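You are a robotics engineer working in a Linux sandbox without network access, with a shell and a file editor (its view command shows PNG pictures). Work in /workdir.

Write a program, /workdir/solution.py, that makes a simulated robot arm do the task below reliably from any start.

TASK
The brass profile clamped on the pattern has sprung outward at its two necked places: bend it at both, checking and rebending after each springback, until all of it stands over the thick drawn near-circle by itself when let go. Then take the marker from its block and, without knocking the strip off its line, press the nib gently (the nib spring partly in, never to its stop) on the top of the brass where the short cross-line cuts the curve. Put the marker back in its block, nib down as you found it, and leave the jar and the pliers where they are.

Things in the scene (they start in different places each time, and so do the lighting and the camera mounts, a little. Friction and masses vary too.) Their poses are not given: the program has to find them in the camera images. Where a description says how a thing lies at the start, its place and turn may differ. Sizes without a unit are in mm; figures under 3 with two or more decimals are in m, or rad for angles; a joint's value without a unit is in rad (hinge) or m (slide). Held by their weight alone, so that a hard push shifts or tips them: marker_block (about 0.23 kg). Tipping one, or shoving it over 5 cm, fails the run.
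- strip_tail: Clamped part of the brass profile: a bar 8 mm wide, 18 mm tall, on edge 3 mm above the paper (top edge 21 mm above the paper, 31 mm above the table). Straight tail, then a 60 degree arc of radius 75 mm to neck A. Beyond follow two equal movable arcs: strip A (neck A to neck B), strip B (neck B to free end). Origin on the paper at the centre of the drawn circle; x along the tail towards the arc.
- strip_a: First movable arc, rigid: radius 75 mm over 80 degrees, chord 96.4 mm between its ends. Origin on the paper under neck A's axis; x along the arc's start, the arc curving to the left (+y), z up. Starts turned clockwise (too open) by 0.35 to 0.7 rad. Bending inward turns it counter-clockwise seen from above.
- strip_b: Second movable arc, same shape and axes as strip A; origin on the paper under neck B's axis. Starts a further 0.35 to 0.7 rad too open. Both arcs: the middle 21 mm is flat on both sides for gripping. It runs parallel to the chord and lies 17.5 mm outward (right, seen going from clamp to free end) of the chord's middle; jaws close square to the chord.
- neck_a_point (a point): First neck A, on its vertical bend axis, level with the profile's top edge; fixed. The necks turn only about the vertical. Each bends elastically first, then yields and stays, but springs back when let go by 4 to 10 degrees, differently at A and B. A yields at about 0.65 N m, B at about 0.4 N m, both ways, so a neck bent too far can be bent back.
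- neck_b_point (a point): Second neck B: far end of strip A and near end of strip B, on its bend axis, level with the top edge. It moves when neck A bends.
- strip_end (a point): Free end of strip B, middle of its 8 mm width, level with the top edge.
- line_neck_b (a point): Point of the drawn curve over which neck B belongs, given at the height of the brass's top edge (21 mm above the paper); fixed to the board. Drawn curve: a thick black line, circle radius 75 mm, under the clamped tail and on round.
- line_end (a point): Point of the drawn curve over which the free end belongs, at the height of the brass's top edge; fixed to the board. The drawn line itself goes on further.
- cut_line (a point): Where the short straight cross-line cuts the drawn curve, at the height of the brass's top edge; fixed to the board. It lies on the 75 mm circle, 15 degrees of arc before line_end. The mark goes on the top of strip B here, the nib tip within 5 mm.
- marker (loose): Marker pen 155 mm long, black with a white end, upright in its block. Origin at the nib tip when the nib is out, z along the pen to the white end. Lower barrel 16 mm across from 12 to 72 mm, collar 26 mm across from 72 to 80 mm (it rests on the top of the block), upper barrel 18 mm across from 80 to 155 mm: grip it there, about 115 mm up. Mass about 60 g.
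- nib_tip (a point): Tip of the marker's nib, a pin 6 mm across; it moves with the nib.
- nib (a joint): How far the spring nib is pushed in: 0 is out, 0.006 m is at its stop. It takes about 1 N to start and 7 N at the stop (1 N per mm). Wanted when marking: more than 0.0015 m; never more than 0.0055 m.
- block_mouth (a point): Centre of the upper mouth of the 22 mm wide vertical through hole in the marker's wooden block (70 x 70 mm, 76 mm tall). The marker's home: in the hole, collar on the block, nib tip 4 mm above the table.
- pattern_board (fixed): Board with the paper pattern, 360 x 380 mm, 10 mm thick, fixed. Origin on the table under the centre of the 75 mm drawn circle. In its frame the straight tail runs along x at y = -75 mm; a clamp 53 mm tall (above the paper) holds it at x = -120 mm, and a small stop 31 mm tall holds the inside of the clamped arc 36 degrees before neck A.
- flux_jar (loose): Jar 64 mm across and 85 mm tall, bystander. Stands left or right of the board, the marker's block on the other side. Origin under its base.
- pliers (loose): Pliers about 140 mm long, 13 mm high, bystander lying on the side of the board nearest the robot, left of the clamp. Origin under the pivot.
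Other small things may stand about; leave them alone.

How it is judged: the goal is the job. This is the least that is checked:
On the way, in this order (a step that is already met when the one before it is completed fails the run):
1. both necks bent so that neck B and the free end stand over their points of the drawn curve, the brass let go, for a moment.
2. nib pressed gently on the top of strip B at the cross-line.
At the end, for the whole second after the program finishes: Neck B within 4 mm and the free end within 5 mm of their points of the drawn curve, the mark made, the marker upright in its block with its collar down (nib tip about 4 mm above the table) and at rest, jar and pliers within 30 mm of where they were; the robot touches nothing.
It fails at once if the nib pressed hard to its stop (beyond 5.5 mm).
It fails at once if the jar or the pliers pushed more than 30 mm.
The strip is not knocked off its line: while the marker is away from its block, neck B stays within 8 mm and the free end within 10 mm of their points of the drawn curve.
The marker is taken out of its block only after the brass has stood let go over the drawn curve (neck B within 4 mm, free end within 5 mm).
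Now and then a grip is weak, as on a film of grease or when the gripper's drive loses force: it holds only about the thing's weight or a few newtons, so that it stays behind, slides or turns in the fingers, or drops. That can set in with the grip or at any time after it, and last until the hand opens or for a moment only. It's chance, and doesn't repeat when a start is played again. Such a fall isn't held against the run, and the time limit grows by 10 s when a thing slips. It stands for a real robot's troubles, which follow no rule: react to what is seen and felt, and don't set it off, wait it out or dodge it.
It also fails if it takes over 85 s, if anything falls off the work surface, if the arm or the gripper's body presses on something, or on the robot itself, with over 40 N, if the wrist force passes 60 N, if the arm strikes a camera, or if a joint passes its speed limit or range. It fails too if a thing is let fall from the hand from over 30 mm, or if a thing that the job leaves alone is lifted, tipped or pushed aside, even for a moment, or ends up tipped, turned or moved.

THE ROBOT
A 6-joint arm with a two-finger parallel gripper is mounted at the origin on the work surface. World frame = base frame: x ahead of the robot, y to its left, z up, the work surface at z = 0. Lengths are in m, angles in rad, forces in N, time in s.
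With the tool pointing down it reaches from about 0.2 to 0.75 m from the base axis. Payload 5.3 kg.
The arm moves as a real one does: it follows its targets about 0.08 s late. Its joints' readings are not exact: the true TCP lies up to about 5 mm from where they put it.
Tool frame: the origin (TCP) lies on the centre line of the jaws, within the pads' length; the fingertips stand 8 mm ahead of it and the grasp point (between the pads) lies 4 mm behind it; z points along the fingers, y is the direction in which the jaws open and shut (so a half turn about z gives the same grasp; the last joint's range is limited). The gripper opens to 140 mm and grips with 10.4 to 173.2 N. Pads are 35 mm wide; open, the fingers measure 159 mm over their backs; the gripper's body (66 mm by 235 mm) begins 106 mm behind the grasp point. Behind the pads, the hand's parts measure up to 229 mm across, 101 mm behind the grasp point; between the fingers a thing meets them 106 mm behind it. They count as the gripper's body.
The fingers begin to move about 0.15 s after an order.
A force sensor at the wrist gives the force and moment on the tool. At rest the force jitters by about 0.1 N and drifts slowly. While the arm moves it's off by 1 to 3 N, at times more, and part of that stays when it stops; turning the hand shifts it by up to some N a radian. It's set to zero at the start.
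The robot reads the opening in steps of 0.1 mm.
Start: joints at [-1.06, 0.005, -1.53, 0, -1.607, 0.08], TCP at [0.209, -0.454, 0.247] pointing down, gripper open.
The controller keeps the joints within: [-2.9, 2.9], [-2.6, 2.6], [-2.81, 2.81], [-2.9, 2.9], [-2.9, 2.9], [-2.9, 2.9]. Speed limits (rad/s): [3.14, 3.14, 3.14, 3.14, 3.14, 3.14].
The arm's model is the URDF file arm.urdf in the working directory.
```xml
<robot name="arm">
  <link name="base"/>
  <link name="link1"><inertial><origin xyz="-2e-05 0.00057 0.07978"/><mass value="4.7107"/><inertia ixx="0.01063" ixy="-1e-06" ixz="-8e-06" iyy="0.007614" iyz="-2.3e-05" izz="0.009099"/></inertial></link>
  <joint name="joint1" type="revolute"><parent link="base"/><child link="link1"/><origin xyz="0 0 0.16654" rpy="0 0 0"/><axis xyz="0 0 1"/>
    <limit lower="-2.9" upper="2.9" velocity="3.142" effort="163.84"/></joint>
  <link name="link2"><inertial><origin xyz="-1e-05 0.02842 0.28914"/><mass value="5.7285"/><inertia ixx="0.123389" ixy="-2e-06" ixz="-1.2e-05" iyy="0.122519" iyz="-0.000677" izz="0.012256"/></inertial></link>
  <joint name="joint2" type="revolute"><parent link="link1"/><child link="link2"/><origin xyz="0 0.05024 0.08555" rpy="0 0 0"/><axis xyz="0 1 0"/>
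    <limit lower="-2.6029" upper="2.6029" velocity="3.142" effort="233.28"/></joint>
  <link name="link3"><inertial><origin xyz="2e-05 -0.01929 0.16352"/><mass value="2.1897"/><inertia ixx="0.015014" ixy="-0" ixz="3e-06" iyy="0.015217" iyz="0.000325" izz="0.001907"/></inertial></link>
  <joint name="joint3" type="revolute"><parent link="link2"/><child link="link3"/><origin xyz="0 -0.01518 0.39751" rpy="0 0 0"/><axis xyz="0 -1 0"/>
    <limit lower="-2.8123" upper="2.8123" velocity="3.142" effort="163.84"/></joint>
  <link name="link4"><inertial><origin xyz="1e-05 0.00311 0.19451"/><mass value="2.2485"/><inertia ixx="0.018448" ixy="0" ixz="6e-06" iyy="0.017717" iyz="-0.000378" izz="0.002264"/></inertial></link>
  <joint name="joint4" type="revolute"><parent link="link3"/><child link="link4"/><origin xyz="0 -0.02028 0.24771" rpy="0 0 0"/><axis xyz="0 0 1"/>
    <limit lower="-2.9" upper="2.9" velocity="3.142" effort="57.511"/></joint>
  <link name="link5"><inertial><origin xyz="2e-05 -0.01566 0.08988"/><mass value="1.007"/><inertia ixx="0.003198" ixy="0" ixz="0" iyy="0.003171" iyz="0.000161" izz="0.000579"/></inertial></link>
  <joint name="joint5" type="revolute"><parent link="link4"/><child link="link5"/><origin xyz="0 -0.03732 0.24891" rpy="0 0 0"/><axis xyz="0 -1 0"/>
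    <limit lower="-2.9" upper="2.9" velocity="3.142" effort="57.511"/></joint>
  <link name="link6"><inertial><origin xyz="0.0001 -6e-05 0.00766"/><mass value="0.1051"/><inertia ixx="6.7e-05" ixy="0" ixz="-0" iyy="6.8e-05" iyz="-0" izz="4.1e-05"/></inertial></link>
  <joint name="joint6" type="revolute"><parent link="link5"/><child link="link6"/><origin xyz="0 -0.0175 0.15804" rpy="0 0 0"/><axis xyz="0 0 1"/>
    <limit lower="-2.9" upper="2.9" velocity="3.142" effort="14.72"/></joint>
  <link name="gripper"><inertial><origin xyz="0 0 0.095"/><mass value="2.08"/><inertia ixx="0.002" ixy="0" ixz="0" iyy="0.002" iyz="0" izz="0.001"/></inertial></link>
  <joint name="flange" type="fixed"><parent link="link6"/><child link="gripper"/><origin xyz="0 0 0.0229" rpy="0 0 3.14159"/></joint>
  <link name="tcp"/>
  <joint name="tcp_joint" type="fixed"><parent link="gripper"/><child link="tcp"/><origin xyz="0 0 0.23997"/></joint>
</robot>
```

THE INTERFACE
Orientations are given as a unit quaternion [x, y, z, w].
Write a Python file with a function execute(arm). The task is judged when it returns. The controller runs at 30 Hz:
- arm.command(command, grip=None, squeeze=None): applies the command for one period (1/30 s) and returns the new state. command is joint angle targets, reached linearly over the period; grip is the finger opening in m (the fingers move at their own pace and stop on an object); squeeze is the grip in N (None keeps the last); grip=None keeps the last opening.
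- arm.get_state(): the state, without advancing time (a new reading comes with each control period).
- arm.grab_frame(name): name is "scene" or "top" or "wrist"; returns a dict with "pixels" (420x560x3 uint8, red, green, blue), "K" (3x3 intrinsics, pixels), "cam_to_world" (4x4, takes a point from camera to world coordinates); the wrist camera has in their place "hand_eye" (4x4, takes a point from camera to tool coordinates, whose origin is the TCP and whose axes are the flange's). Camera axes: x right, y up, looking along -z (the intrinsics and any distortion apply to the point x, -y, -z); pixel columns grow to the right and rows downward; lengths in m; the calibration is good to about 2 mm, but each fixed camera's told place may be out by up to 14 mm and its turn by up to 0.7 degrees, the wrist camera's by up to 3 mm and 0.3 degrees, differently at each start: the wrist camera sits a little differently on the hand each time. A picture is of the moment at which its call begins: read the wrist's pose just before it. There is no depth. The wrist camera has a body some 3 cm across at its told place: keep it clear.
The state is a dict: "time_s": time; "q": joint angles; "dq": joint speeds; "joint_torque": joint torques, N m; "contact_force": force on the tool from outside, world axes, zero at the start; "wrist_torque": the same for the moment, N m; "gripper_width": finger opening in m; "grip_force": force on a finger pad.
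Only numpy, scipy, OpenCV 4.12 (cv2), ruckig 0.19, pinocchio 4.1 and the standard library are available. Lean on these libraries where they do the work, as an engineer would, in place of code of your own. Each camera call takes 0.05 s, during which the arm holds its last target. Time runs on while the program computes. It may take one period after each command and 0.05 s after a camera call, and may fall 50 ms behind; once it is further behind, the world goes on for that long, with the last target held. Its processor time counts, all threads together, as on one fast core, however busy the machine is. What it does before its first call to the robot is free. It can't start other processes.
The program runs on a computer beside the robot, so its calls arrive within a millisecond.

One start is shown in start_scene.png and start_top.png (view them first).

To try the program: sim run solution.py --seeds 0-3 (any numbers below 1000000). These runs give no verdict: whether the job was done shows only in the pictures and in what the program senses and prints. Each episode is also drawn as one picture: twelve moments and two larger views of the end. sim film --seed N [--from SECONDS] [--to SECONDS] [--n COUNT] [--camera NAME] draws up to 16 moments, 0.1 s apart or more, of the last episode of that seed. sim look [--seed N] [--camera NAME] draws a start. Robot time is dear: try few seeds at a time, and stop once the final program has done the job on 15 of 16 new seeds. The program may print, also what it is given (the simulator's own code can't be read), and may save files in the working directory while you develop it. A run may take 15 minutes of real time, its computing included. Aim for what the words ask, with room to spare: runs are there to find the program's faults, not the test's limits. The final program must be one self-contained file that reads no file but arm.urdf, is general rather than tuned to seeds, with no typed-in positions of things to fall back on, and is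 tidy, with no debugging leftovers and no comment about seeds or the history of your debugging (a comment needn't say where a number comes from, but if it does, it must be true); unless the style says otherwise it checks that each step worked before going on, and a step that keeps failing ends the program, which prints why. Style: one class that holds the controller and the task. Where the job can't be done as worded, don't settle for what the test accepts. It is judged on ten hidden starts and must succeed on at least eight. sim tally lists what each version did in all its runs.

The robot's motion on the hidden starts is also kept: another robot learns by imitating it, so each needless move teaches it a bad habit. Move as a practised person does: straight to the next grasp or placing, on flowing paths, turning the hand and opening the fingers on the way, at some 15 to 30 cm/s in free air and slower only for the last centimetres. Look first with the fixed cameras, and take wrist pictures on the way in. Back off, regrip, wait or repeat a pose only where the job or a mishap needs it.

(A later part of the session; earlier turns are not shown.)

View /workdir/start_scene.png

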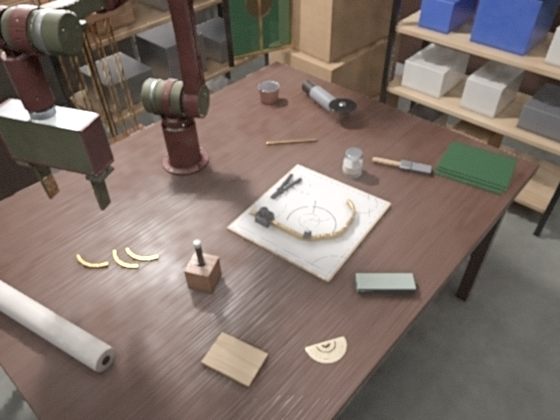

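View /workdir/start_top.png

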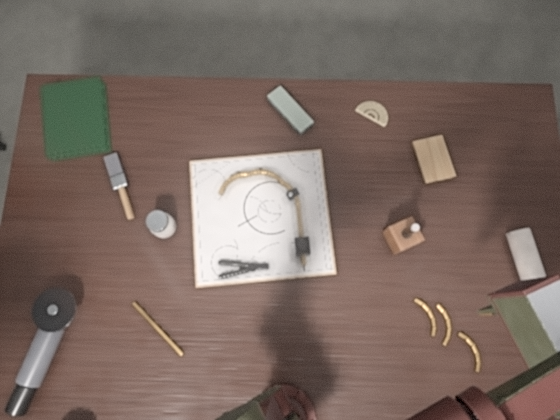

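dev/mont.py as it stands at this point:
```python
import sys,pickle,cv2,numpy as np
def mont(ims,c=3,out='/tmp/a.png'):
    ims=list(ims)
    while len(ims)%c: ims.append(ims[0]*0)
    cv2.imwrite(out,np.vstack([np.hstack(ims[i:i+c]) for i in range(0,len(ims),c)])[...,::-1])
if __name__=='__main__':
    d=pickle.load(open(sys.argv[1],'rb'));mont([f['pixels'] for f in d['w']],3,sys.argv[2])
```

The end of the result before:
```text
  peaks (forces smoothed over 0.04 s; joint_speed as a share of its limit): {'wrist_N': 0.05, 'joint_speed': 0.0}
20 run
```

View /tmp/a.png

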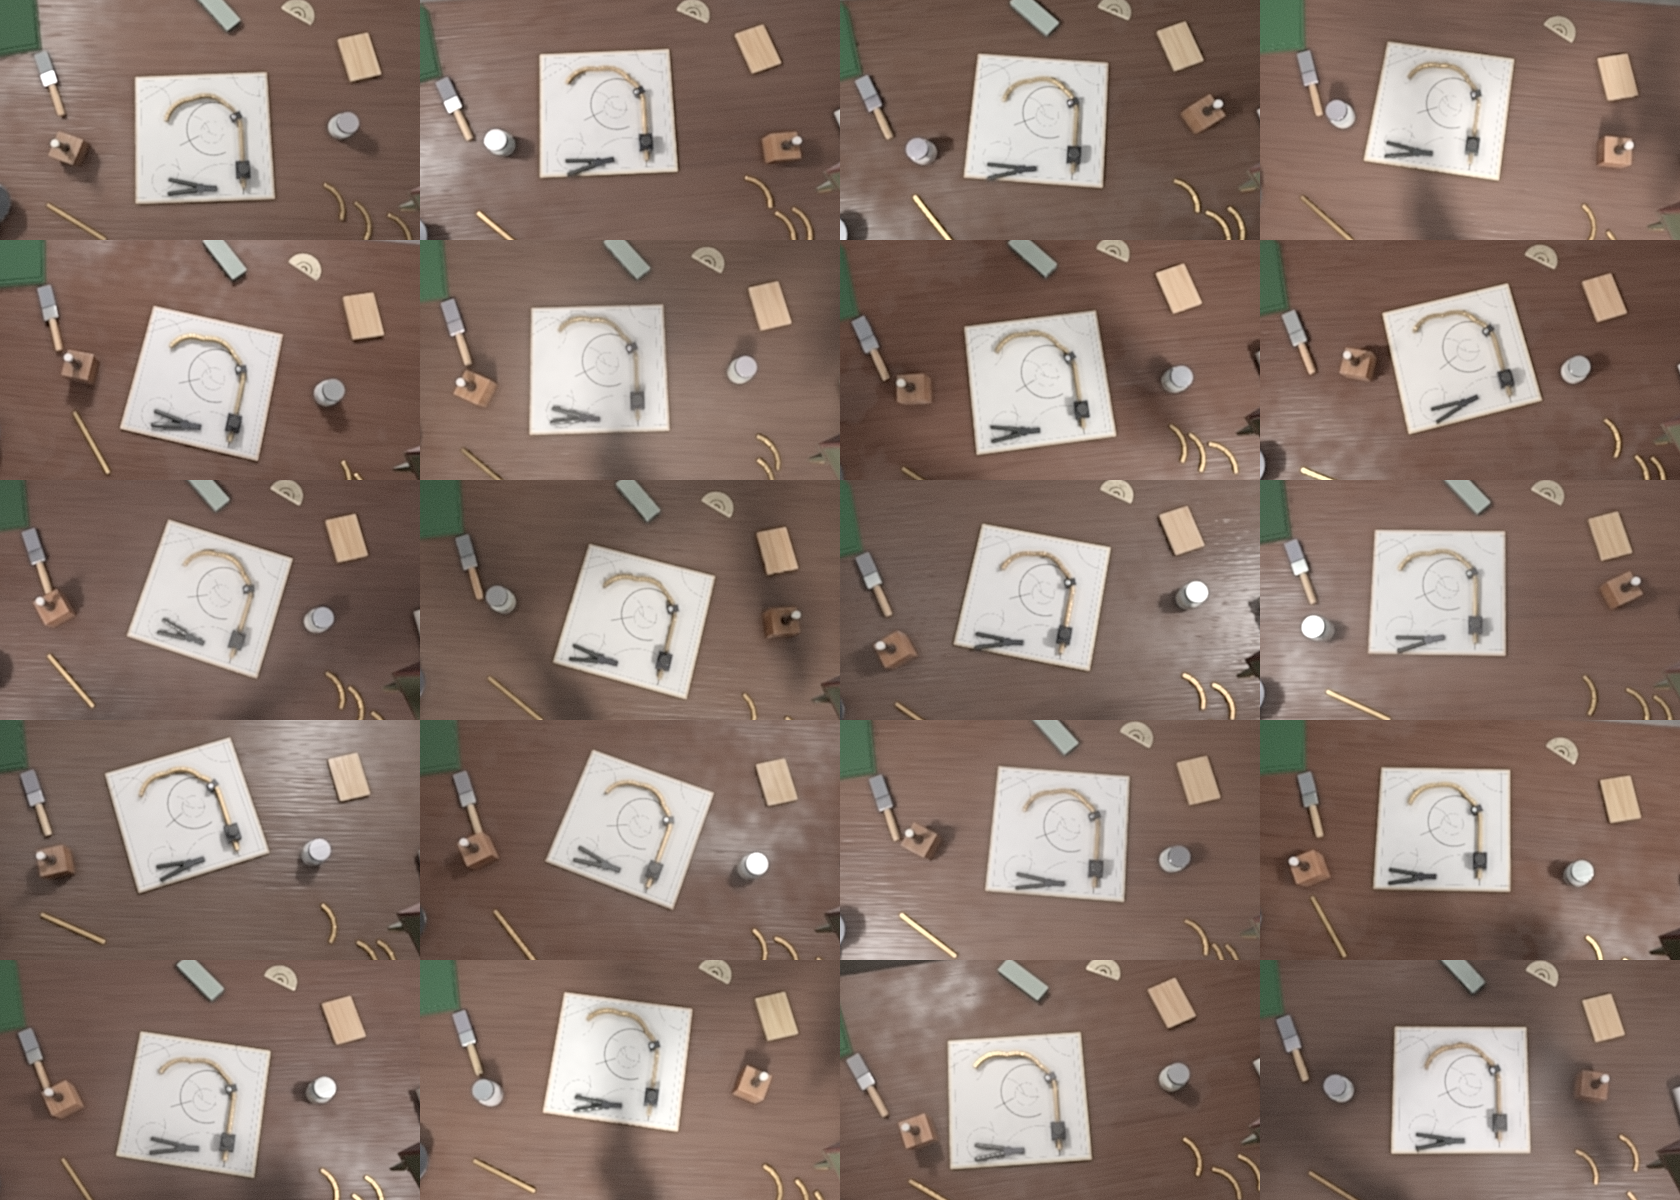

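```bash
cd /workdir; cat > dev/vis.py <<'E'
import numpy as np, cv2, pickle, glob, time
from scipy.optimize import least_squares
from scipy.spatial.transform import Rotation
PAPER_Z=.010; BRASS_BOTTOM=.013; BRASS_TOP=.031; RADIUS=.075; HW=.004
NECK_A,NECK_B,END,CUT=np.radians([-30,50,130,115])
PAPER,INK,BRASS,RED=range(4)
def unit(a): a=np.asarray(a,float); return np.stack([np.cos(a),np.sin(a),0*a],-1)
def frame(x,y,z,yaw,rx=0,ry=0):
    T=np.eye(4);T[:3,:3]=cv2.Rodrigues(np.array([rx,ry,0.]))[0]@cv2.Rodrigues(np.array([0,0.,yaw]))[0];T[:3,3]=x,y,z;return T
def apply(T,P): return P@T[:3,:3].T+T[:3,3]
def project(K,T,P):
    c=(P-T[:3,3])@T[:3,:3]
    return K[:2,2]+c[...,:2]*[-K[0,0],K[1,1]]/c[...,2:]
def sample(im,uv):
    return cv2.remap(im,uv.astype('f4'),None,cv2.INTER_LINEAR,borderValue=np.nan)
def hinge(at,ang):
    p=RADIUS*unit(at);T=frame(0,0,0,ang);T[:3,3]=p-T[:3,:3]@p;return T
def channels(px,hidden=None):
    r,g,b=cv2.split(cv2.GaussianBlur(px.astype('f4'),(0,0),.7))
    y=(r+g)/2-b
    ink=np.where(cv2.dilate((y>.15*r).astype('u1'),np.ones((3,3))),np.nan,r).astype('f4')
    ch=[b,ink,y,r]
    if hidden is not None: ch=[np.where(hidden,np.float32(np.nan),c) for c in ch]
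    return ch
def seg(a,b,n):
    a,b=np.array(a),np.array(b);return np.linspace(a,b,n),np.tile((b-a)/np.linalg.norm(b-a),(n,1))
def arc(a,b,n):
    t=np.linspace(a,b,n);return RADIUS*unit(t),unit(t+np.pi/2)
def sides(line,hw):
    p,t=line;r=np.cross(t,[0,0,1]);return np.r_[p+hw*r,p-hw*r],np.r_[t,-t]
def cat(*l): return tuple(np.concatenate(x) for x in zip(*l))
X0,X1,Y0,Y1=-.196,.156,-.156,.216
cs=np.array([[X0,Y0,0],[X1,Y0,0],[X1,Y1,0],[X0,Y1,0]])
edges=cat(*[seg(.97*cs[i]+.03*cs[(i+1)%4],.03*cs[i]+.97*cs[(i+1)%4],20) for i in range(4)])
ink=sides(cat(arc(-.2,3.45,40),seg(.05*unit(CUT),.1*unit(CUT),8)),-.0012)
tail=sides(cat(seg([-.085,-RADIUS,0],[0,-RADIUS,0],10),arc(NECK_A-.35,NECK_A-.1,4)),HW)
sa=sides(arc(NECK_A+.12,NECK_B-.12,20),HW); sb=sides(arc(NECK_B+.12,END-.04,24),HW)
G=[edges,ink,tail,sa,sb]; grp=np.concatenate([np.full(len(g[0]),i) for i,g in enumerate(G)]); P0,T0=cat(*G)
chan=np.array([PAPER,INK,BRASS,BRASS,BRASS])[grp]
def outline(K,cam,bend):
    P,T=P0.copy(),T0.copy();A=hinge(NECK_A,bend[0])
    for g,H in((3,A),(4,A@hinge(NECK_B,bend[1]))):
        P[grp==g]=apply(H,P[grp==g]);T[grp==g]=T[grp==g]@H[:3,:3].T
    d=cam[:3,3]-P;facing=T[:,1]*d[:,0]-T[:,0]*d[:,1]>0
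    P[:,2]=np.where(grp<2,PAPER_Z,np.where(facing,BRASS_BOTTOM,BRASS_TOP))
    return project(K,cam,np.stack([P,P+.001*T]))
def find_edges(ch,chan,ends,reach):
    p=ends[0];t=ends[1]-p;t/=np.linalg.norm(t,axis=1,keepdims=True);n=np.c_[-t[:,1],t[:,0]]
    s=np.arange(-reach-1,reach+1.1,.5);uv=p[:,None]+n[:,None]*s[:,None]
    prof=np.empty(uv.shape[:2],'f4')
    for c in np.unique(chan):
        m=chan==c;prof[m]=(sample(ch[c],uv[m]+t[m,None]*.7)+sample(ch[c],uv[m]-t[m,None]*.7))/2
    g=prof[:,:-2]-prof[:,2:];s=s[1:-1]
    k=1+(np.nan_to_num(g)*np.exp(-.5*(s/reach)**2))[:,1:-1].argmax(1);i=np.arange(len(k))
    for _ in range(2): k=np.clip(k+(g[i,k+1]>g[i,k])-(g[i,k-1]>g[i,k])*1,1,len(s)-2)
    a,b,c=g[i,k-1],g[i,k],g[i,k+1]
    ok=(b>3)&(b>=a)&(b>=c)&np.isfinite(prof[:,np.abs(np.arange(prof.shape[1])-prof.shape[1]//2)<=3]).all(1)
    off=s[k]+.25*(a-c)/np.minimum(a-2*b+c,-1e-6)
    return p+n*off[:,None],n,ok
def fit(ch,chan,model,x0,sig,stages):
    x0=np.array(x0,float);sig=np.array(sig,float);z=np.zeros(len(x0))
    for reach,use in stages:
        q,n,ok=find_edges(ch,chan,model(x0+sig*z),reach);ok&=use
        def gaps(z): return ((model(x0+sig*z)[0]-q)*n).sum(1)[ok]
        r=gaps(z);J=np.stack([(gaps(z+e)-r)/1e-3 for e in 1e-3*np.eye(len(z))],1)
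        dz=0*z
        for sc in np.geomspace(reach,max(.5,reach/8),8):
            w=1/(1+((r+J@dz)/sc)**2)**2/max(.5,reach/8)**2
            H=J.T@(J*w[:,None])+np.eye(len(z));dz=-np.linalg.solve(H,J.T@(w*r)+z)
        z=z+dz
    res=np.full(len(ok),np.nan);res[ok]=r+J@dz
    return x0+sig*z,res,sig*np.sqrt(np.diag(np.linalg.inv(H))),q
def rectify(fr,im,X,Y,z):
    return sample(im,project(fr['K'],fr['cam_to_world'],np.stack([X,Y,0*X+z],-1)))
def find_board(fr):
    st=.006;X,Y=np.meshgrid(np.arange(0,1,st),np.arange(-.55,.55,st))
    im=np.nan_to_num(rectify(fr,cv2.blur(fr['pixels'][...,2].astype('f4'),(3,3)),X,Y,PAPER_Z))
    u=np.arange(-48,49)*st;U=np.stack([*np.meshgrid(u,u),np.zeros((97,97))],-1);best=(-1,)
    for yaw in np.radians(np.arange(-42,43,3)):
        b=apply(frame(-.02,.03,0,-yaw),U)
        out=np.maximum(np.abs(b[...,0]+.02)-.18,np.abs(b[...,1]-.03)-.19)
        t=np.where(np.abs(out)<.03,-np.sign(out),0).astype('f4');t[t<0]*=(t>0).sum()/(t<0).sum()
        _,v,_,(i,j)=cv2.minMaxLoc(cv2.matchTemplate(im,t/(t>0).sum(),cv2.TM_CCORR))
        best=max(best,(v,X[j+48,i+48],Y[j+48,i+48],yaw))
    v,x,y,yaw=best
    return np.r_[apply(frame(x,y,0,yaw),np.array([.02,-.03,0])),yaw],v
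def find_bend(K,cam,y):
    a=np.linspace(-.85,.25,45);A,B=np.meshgrid(a,a,indexing='ij')
    e=lambda t:RADIUS*np.exp(1j*t);t=np.linspace(.1,1.35,12)
    pb=e(NECK_B)+(e(NECK_B+t)-e(NECK_B))*np.exp(1j*B[...,None])
    p=np.concatenate([np.broadcast_to(e(NECK_A+t),pb.shape),pb],-1)
    p=(e(NECK_A)+(p-e(NECK_A))*np.exp(1j*A[...,None])).reshape(-1,24)
    sc=np.nan_to_num(sample(y,project(K,cam,np.stack([p.real,p.imag,0*p.real+.025],-1)))).clip(0,60).mean(1)
    k=sc.argmax();return np.array([A.flat[k],B.flat[k]]),sc[k]
def top(fr):
    b,v=find_board(fr);ch=channels(fr['pixels']);K,C=fr['K'],fr['cam_to_world']
    m=lambda x:outline(K,np.linalg.inv(frame(*x[:4]))@C,x[4:])
    x,res,sd,q=fit(ch,chan,m,np.r_[b,0,0],[.01,.01,.01,.05,1,1],[(5,grp==0),(2,grp==0)])
    x[4:],sc=find_bend(K,np.linalg.inv(frame(*x[:4]))@C,ch[BRASS])
    return x,v,sc,res,m
def draw(px,p,res,q,k=2):
    im=cv2.resize(px,None,fx=k,fy=k,interpolation=cv2.INTER_CUBIC)
    for a,r in zip(p,res):
        if np.abs(a).max()<2000: cv2.circle(im,tuple(((a+.5)*k*16-8).astype(int).tolist()),20,(0,0,255) if np.isnan(r) else (0,255,0) if abs(r)<.8 else (255,0,0),-1,cv2.LINE_AA,4)
    return im
def hand_mask(K,he,w):
    m=np.zeros((420,560),'u1')
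    for s in(-1,1):
        for box in([[x,s*(w/2+y),z] for x in(-.02,.022) for y,z in((-.002,.011),(.012,.011),(-.002,-.09),(.028,-.09))],
                   [[x,s*(w/2+y),z] for x in(-.02,.022) for y in(0,.085) for z in(-.08,-.11)]):
            cv2.fillConvexPoly(m,cv2.convexHull(project(K,he,np.array(box)).round().astype('i4')),1)
    m[324:]=1
    return m>0
E
cat > dev/t1.py <<'E'
from vis import *; from mont import mont
np.set_printoptions(precision=4,suppress=True,linewidth=170)
ims=[]
for f in sorted(glob.glob('../data/start*')):
    d=pickle.load(open(f,'rb'));t=time.process_time();x,v,sc,res,m=top(d['top']);print(x,round(v),round(sc),(abs(res)<.8).sum(),round(time.process_time()-t,3))
    ims.append(draw(d['top']['pixels'],m(x)[0],res,0)[230:630,340:740])
mont(ims,5,'/tmp/b.png')
ims=[]
for f in sorted(glob.glob('../data/survey*')):
    d=pickle.load(open(f,'rb'));x,*_=top(d['top']);b,bend=x[:4],x[4:];print(x)
    for k,w in enumerate(d['w'][1:9]):
        t=time.process_time()
        K,he,T=w['K'],w['hand_eye'],w['T'];hm=hand_mask(K,he,w['state']['gripper_width']);ch=channels(w['pixels'],hm)
        def m(x):
            piv=frame(*T[:3,3],0)
            return outline(K,np.linalg.inv(frame(*x[:4]))@frame(*T[:3,3],0,x[4],x[5])@np.linalg.inv(piv)@T@he,x[6:])
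        x,res,sd,q=fit(ch,chan,m,np.r_[b,0,0,bend],[.01,.01,.005,.02,.007,.007,.1,.1],[(30,grp==0)]*(k==0)+[(10,grp!=1),(4,True),(2,True),(2,True)])
        b,bend=x[:4],x[6:]
        print(x[:3]*1e3,np.degrees(x[3:]),[int((abs(res[grp==g])<.8).sum()) for g in range(5)],np.nanmedian(abs(res)).round(2),np.array([np.nanmedian(res[i*20:i*20+20]) for i in range(4)]).round(2),np.array([np.nanmedian(res[grp==g]) for g in range(1,5)]).round(2),round(time.process_time()-t,3))
        px=w['pixels'].copy();px[hm]=px[hm]//2+60
        if k in(0,3,4): ims.append(draw(px,m(x)[0],res,q)[:700,200:1100])
mont(ims,2)
E
cd dev; python3 -W ignore t1.py
```

View /tmp/a.png

View /tmp/b.png

```text
Traceback (most recent call last):
  File "/workdir/dev/t1.py", line 5, in <module>
    d=pickle.load(open(f,'rb'));t=time.process_time();x,v,sc,res,m=top(d['top']);print(x,round(v),round(sc),(abs(res)<.8).sum(),round(time.process_time()-t,3))
                                                                   ~~~^^^^^^^^^^
  File "/workdir/dev/vis.py", line 96, in top
    b,v=find_board(fr);ch=channels(fr['pixels']);K,C=fr['K'],fr['cam_to_world']
        ~~~~~~~~~~^^^^
  File "/workdir/dev/vis.py", line 83, in find_board
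    _,v,_,(i,j)=cv2.minMaxLoc(cv2.matchTemplate(im,t/(t>0).sum(),cv2.TM_CCORR))
                              ~~~~~~~~~~~~~~~~~^^^^^^^^^^^^^^^^^^^^^^^^^^^^^^^
cv2.error: OpenCV(4.12.0) /io/opencv/modules/imgproc/src/templmatch.cpp:1168: error: (-215:Assertion failed) (depth == CV_8U || depth == CV_32F) && type == _templ.type() && _img.dims() <= 2 in function 'matchTemplate'
```

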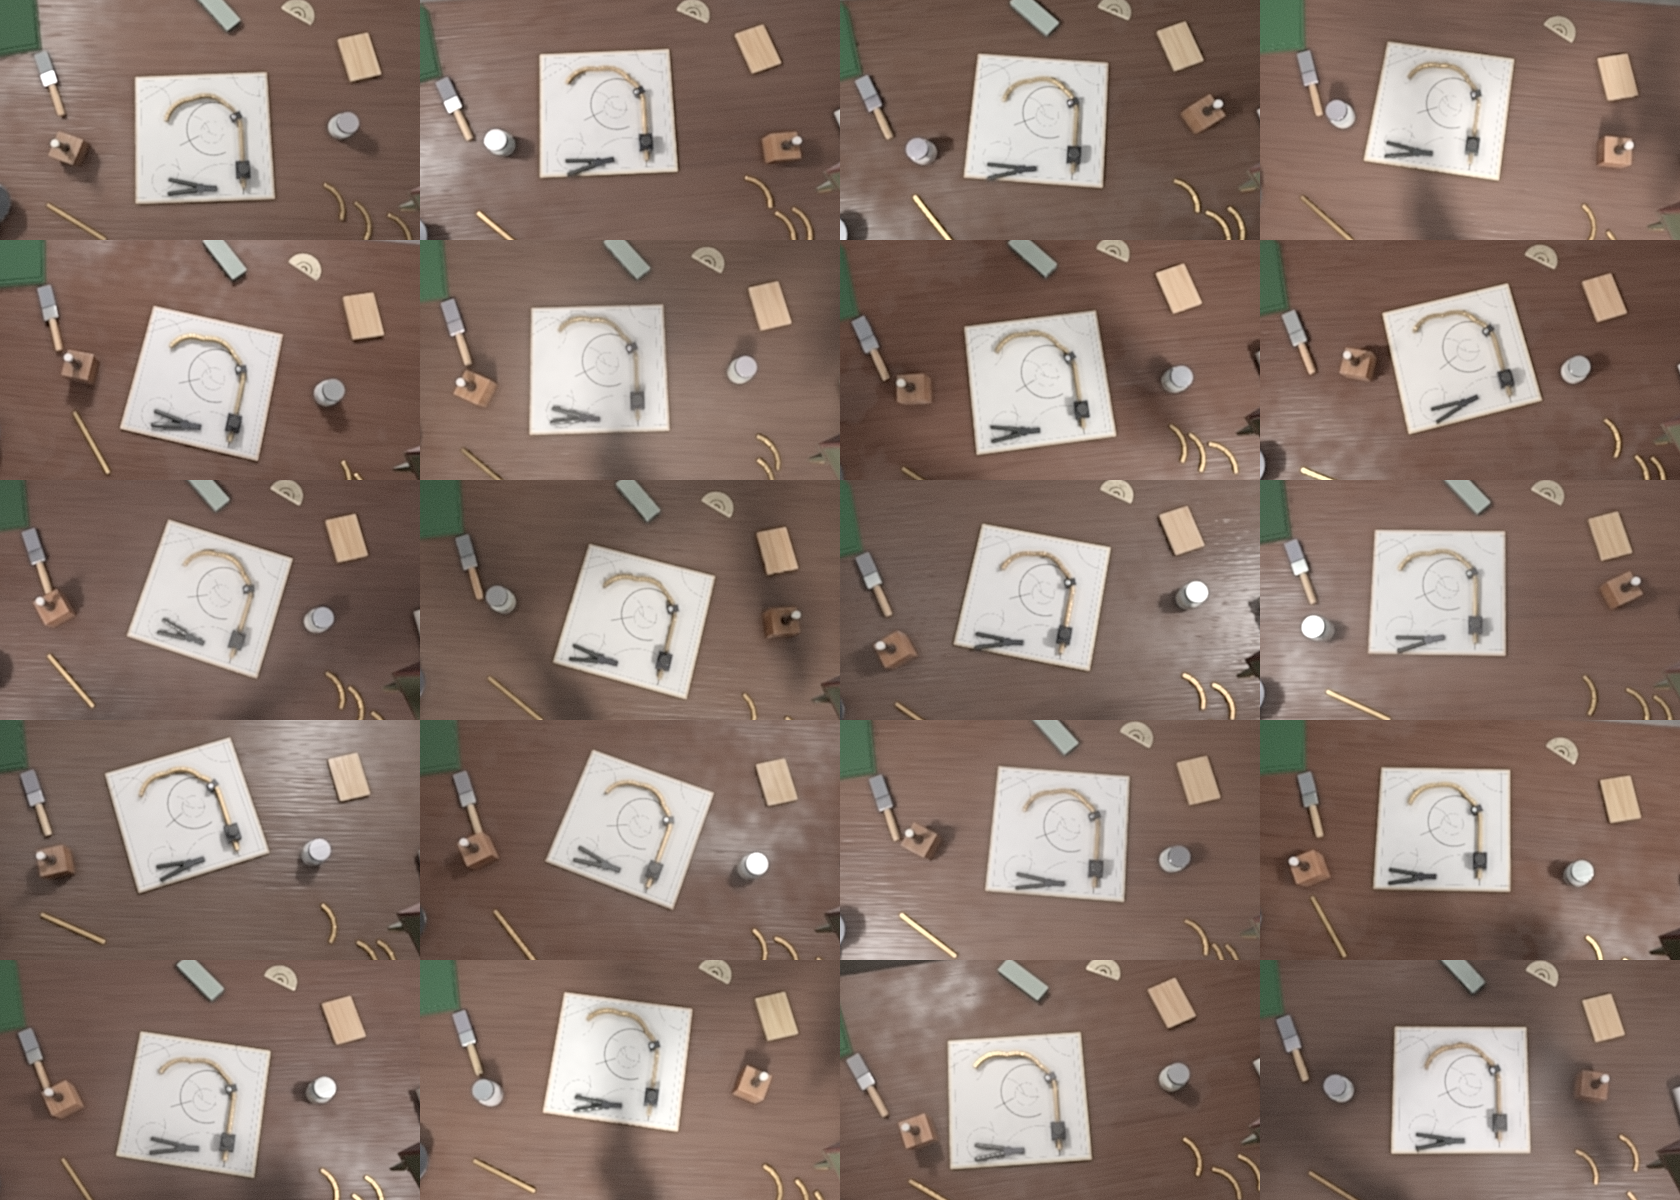

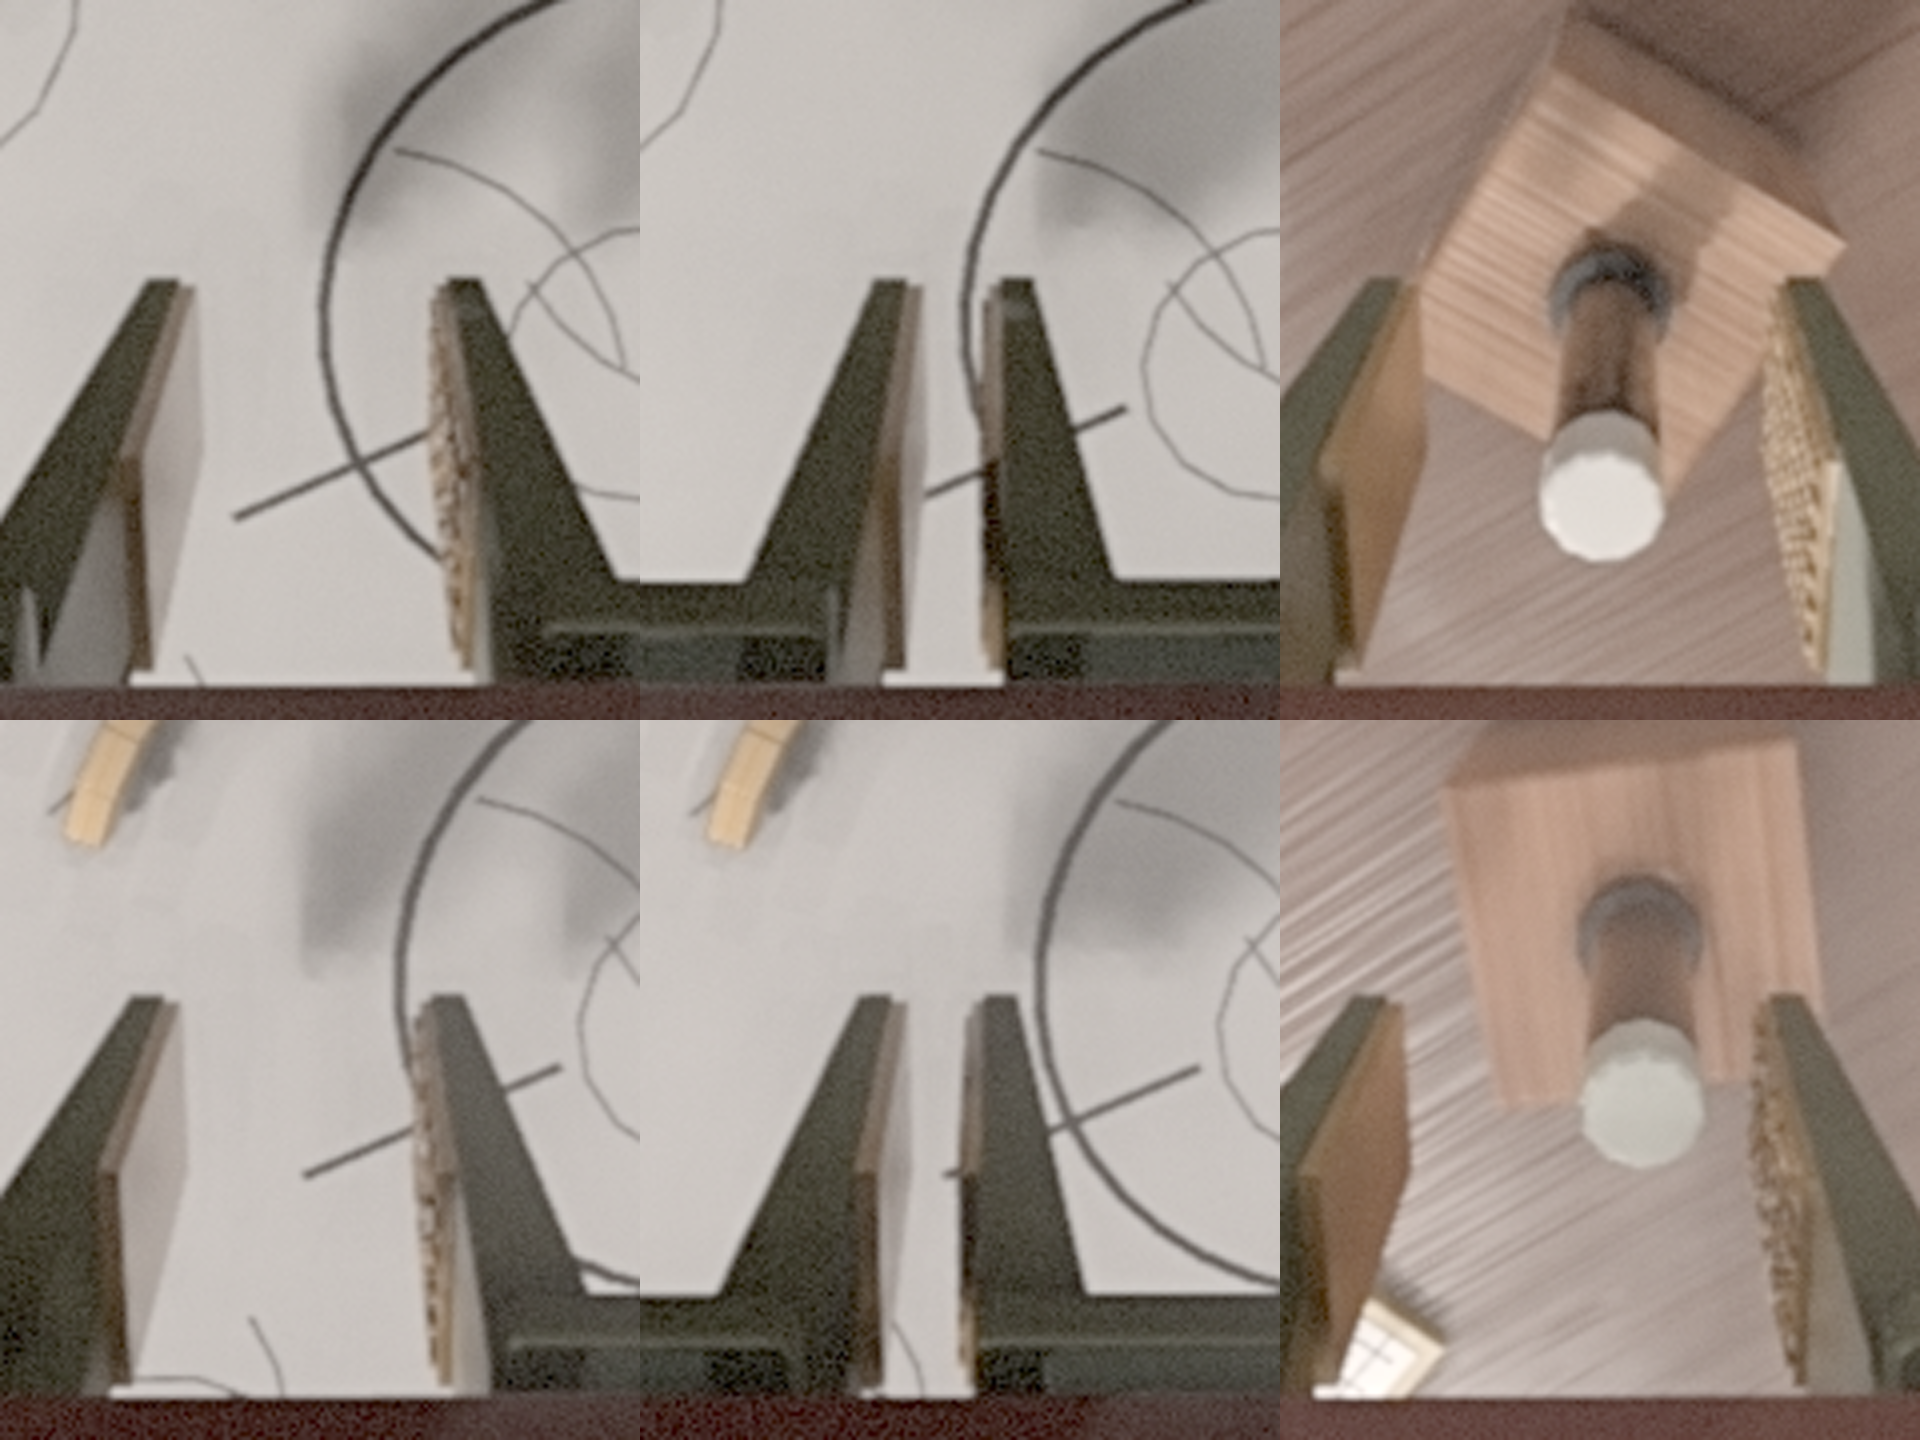

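```bash
cd /workdir/dev; sed -i "s|t/(t>0).sum(),cv2|t/int((t>0).sum()),cv2|" vis.py; python3 -W ignore t1.py
```

```text
[ 0.476  -0.0102  0.031   0.0584 -0.35   -0.525 ] 107 36 80 0.225
[ 0.5762  0.013   0.041  -0.0547 -0.525  -0.625 ] 113 39 79 0.157
[ 0.5312 -0.0198  0.0215 -0.1829 -0.35   -0.475 ] 116 37 78 0.149
[ 0.5614  0.0532  0.0169 -0.0668 -0.525  -0.5   ] 106 37 80 0.167
[ 0.4754 -0.0159  0.0288 -0.1184 -0.425  -0.675 ] 113 43 80 0.166
[ 0.5204  0.0337  0.0251  0.0581 -0.675  -0.575 ] 99 31 80 0.164
[ 0.4861 -0.0251  0.0319  0.0306 -0.625  -0.475 ] 123 35 80 0.217
[ 0.5734 -0.0095  0.0328  0.1982 -0.55   -0.7   ] 119 36 80 0.207
[ 0.5174 -0.06    0.0241 -0.2925 -0.5    -0.4   ] 108 38 80 0.204
[ 0.4689 -0.0502  0.0246 -0.2057 -0.375  -0.7   ] 109 37 80 0.213
[ 0.5449 -0.0037  0.0261 -0.2729 -0.425  -0.45  ] 107 35 80 0.213
[ 0.567   0.056   0.0352 -0.0246 -0.35   -0.7   ] 101 33 79 0.209
[ 0.6024  0.0391  0.0269  0.3299 -0.55   -0.55  ] 103 42 80 0.209
[ 0.5548 -0.0273  0.0251 -0.3235 -0.525  -0.4   ] 106 38 80 0.208
[ 0.539  -0.04    0.019  -0.0638 -0.4    -0.5   ] 96 32 80 0.21
[ 0.5744  0.0402  0.0285  0.071  -0.525  -0.375 ] 115 41 80 0.209
[ 0.4902 -0.0007  0.0222 -0.1744 -0.425  -0.625 ] 105 33 80 0.207
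[ 0.5734  0.0068  0.0191 -0.1187 -0.65   -0.55  ] 111 37 80 0.21
[ 0.5186  0.044   0.0421 -0.1047 -0.525  -0.7   ] 106 43 80 0.193
[ 0.5004 -0.0417  0.0376  0.0067 -0.45   -0.4   ] 113 32 80 0.145
[ 0.5029  0.0129  0.0322 -0.1387 -0.6    -0.675 ]
[494.0137  19.7638   7.5222] [ -7.487    1.2367   1.067  -35.0619 -37.7671] [33, 43, 13, 28, 21] 0.51 [-1.03 -0.07   nan  0.16] [ 0.46 -0.22  0.25  0.22] 0.046
[497.4764  22.0981   1.6171] [ -6.8817   1.4008   0.2967 -36.0049 -39.335 ] [24, 54, 20, 39, 25] 0.42 [-0.39 -1.97   nan -0.44] [0.42 0.28 0.18 0.32] 0.033
[497.225   17.1683   0.3294] [ -6.8974   0.6692   0.4961 -34.3804 -43.1007] [8, 83, 13, 14, 25] 0.35 [-0.02   nan   nan -2.04] [0.26 0.32 0.86 0.19] 0.037
[500.9701  17.715    0.5065] [ -7.2619   0.7344  -0.1178 -33.9654 -41.6205] [14, 19, 6, 20, 8] 0.22 [-0.51  0.02   nan   nan] [0.25 0.2  0.11 0.14] 0.03
[498.9763  14.0352   2.3729] [ -7.0473  -0.7455   0.1403 -34.4919 -41.0037] [35, 31, 2, 17, 28] 0.27 [ 0.19 -0.06  0.01   nan] [ 0.15 -1.66  0.39  0.34] 0.032
[499.7618  18.213    0.6288] [ -7.2733   0.4714  -0.1393 -34.2093 -39.8527] [38, 0, 5, 25, 18] 0.25 [-0.24 -0.02  0.02   nan] [ nan 1.   0.16 0.13] 0.033
[496.5446  13.0061   4.4069] [ -7.3294  -1.1857   0.8103 -35.2494 -38.8672] [33, 77, 6, 25, 45] 0.39 [-0.16 -0.77 -0.25   nan] [0.21 0.59 0.3  0.36] 0.033
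[497.8599  13.1446   7.3824] [ -7.1954  -0.9582   0.182  -35.2155 -38.5681] [52, 58, 9, 25, 46] 0.34 [-0.07 -0.7  -0.09 -0.1 ] [0.38 0.79 0.04 0.18] 0.032
[ 0.4764  0.0616  0.0238  0.3241 -0.425  -0.5   ]
[484.9555  49.9595   2.4932] [ 18.3579   0.481    1.4499 -24.6317 -29.5178] [32, 33, 18, 26, 22] 0.39 [-0.98 -0.11 -1.82 -0.5 ] [0.62 0.13 0.22 0.23] 0.053
[489.8006  49.674    3.1572] [ 19.0961   0.1936   0.3828 -25.7165 -31.4492] [32, 51, 15, 37, 29] 0.46 [-0.11 -1.85 -0.99 -0.13] [0.56 0.38 0.08 0.21] 0.036
[492.3577  48.4494  -6.5756] [ 18.9703  -0.0522  -1.3801 -26.2473 -29.169 ] [25, 95, 16, 30, 32] 0.27 [ 0.21  0.1  -0.51 -0.39] [ 0.27 -0.01  0.5   0.27] 0.029
[490.5123  48.0615  -5.158 ] [ 19.0348  -0.0009  -0.8139 -26.5446 -28.6205] [14, 91, 13, 21, 28] 0.26 [ nan 0.27  nan  nan] [0.26 0.49 0.21 0.17] 0.03
[487.6579  48.1513   1.3701] [ 18.3832  -0.7123   0.2862 -26.2397 -27.3763] [17, 40, 7, 14, 29] 0.45 [-2.28 -0.7  -0.06   nan] [0.29 1.12 1.03 0.51] 0.027
[486.8977  48.9973   0.8205] [ 18.2657  -0.428    0.4942 -26.2444 -26.9583] [16, 27, 8, 21, 26] 0.5 [-2.29 -0.78  0.03   nan] [0.32 0.57 0.64 0.41] 0.03
[490.3607  47.6672   4.5498] [ 19.0019  -0.7024  -0.4874 -24.837  -29.1807] [48, 56, 3, 19, 29] 0.41 [ 0.03  0.02 -0.24   nan] [ 0.24 -0.9   0.58  0.6 ] 0.029
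[490.5549  46.8961   7.2745] [ 18.9828  -0.7539  -0.3996 -24.9328 -28.7689] [61, 53, 10, 27, 42] 0.27 [ 0.11 -0.1  -0.12  0.06] [0.42 0.34 0.4  0.27] 0.03
```

View /tmp/a.png

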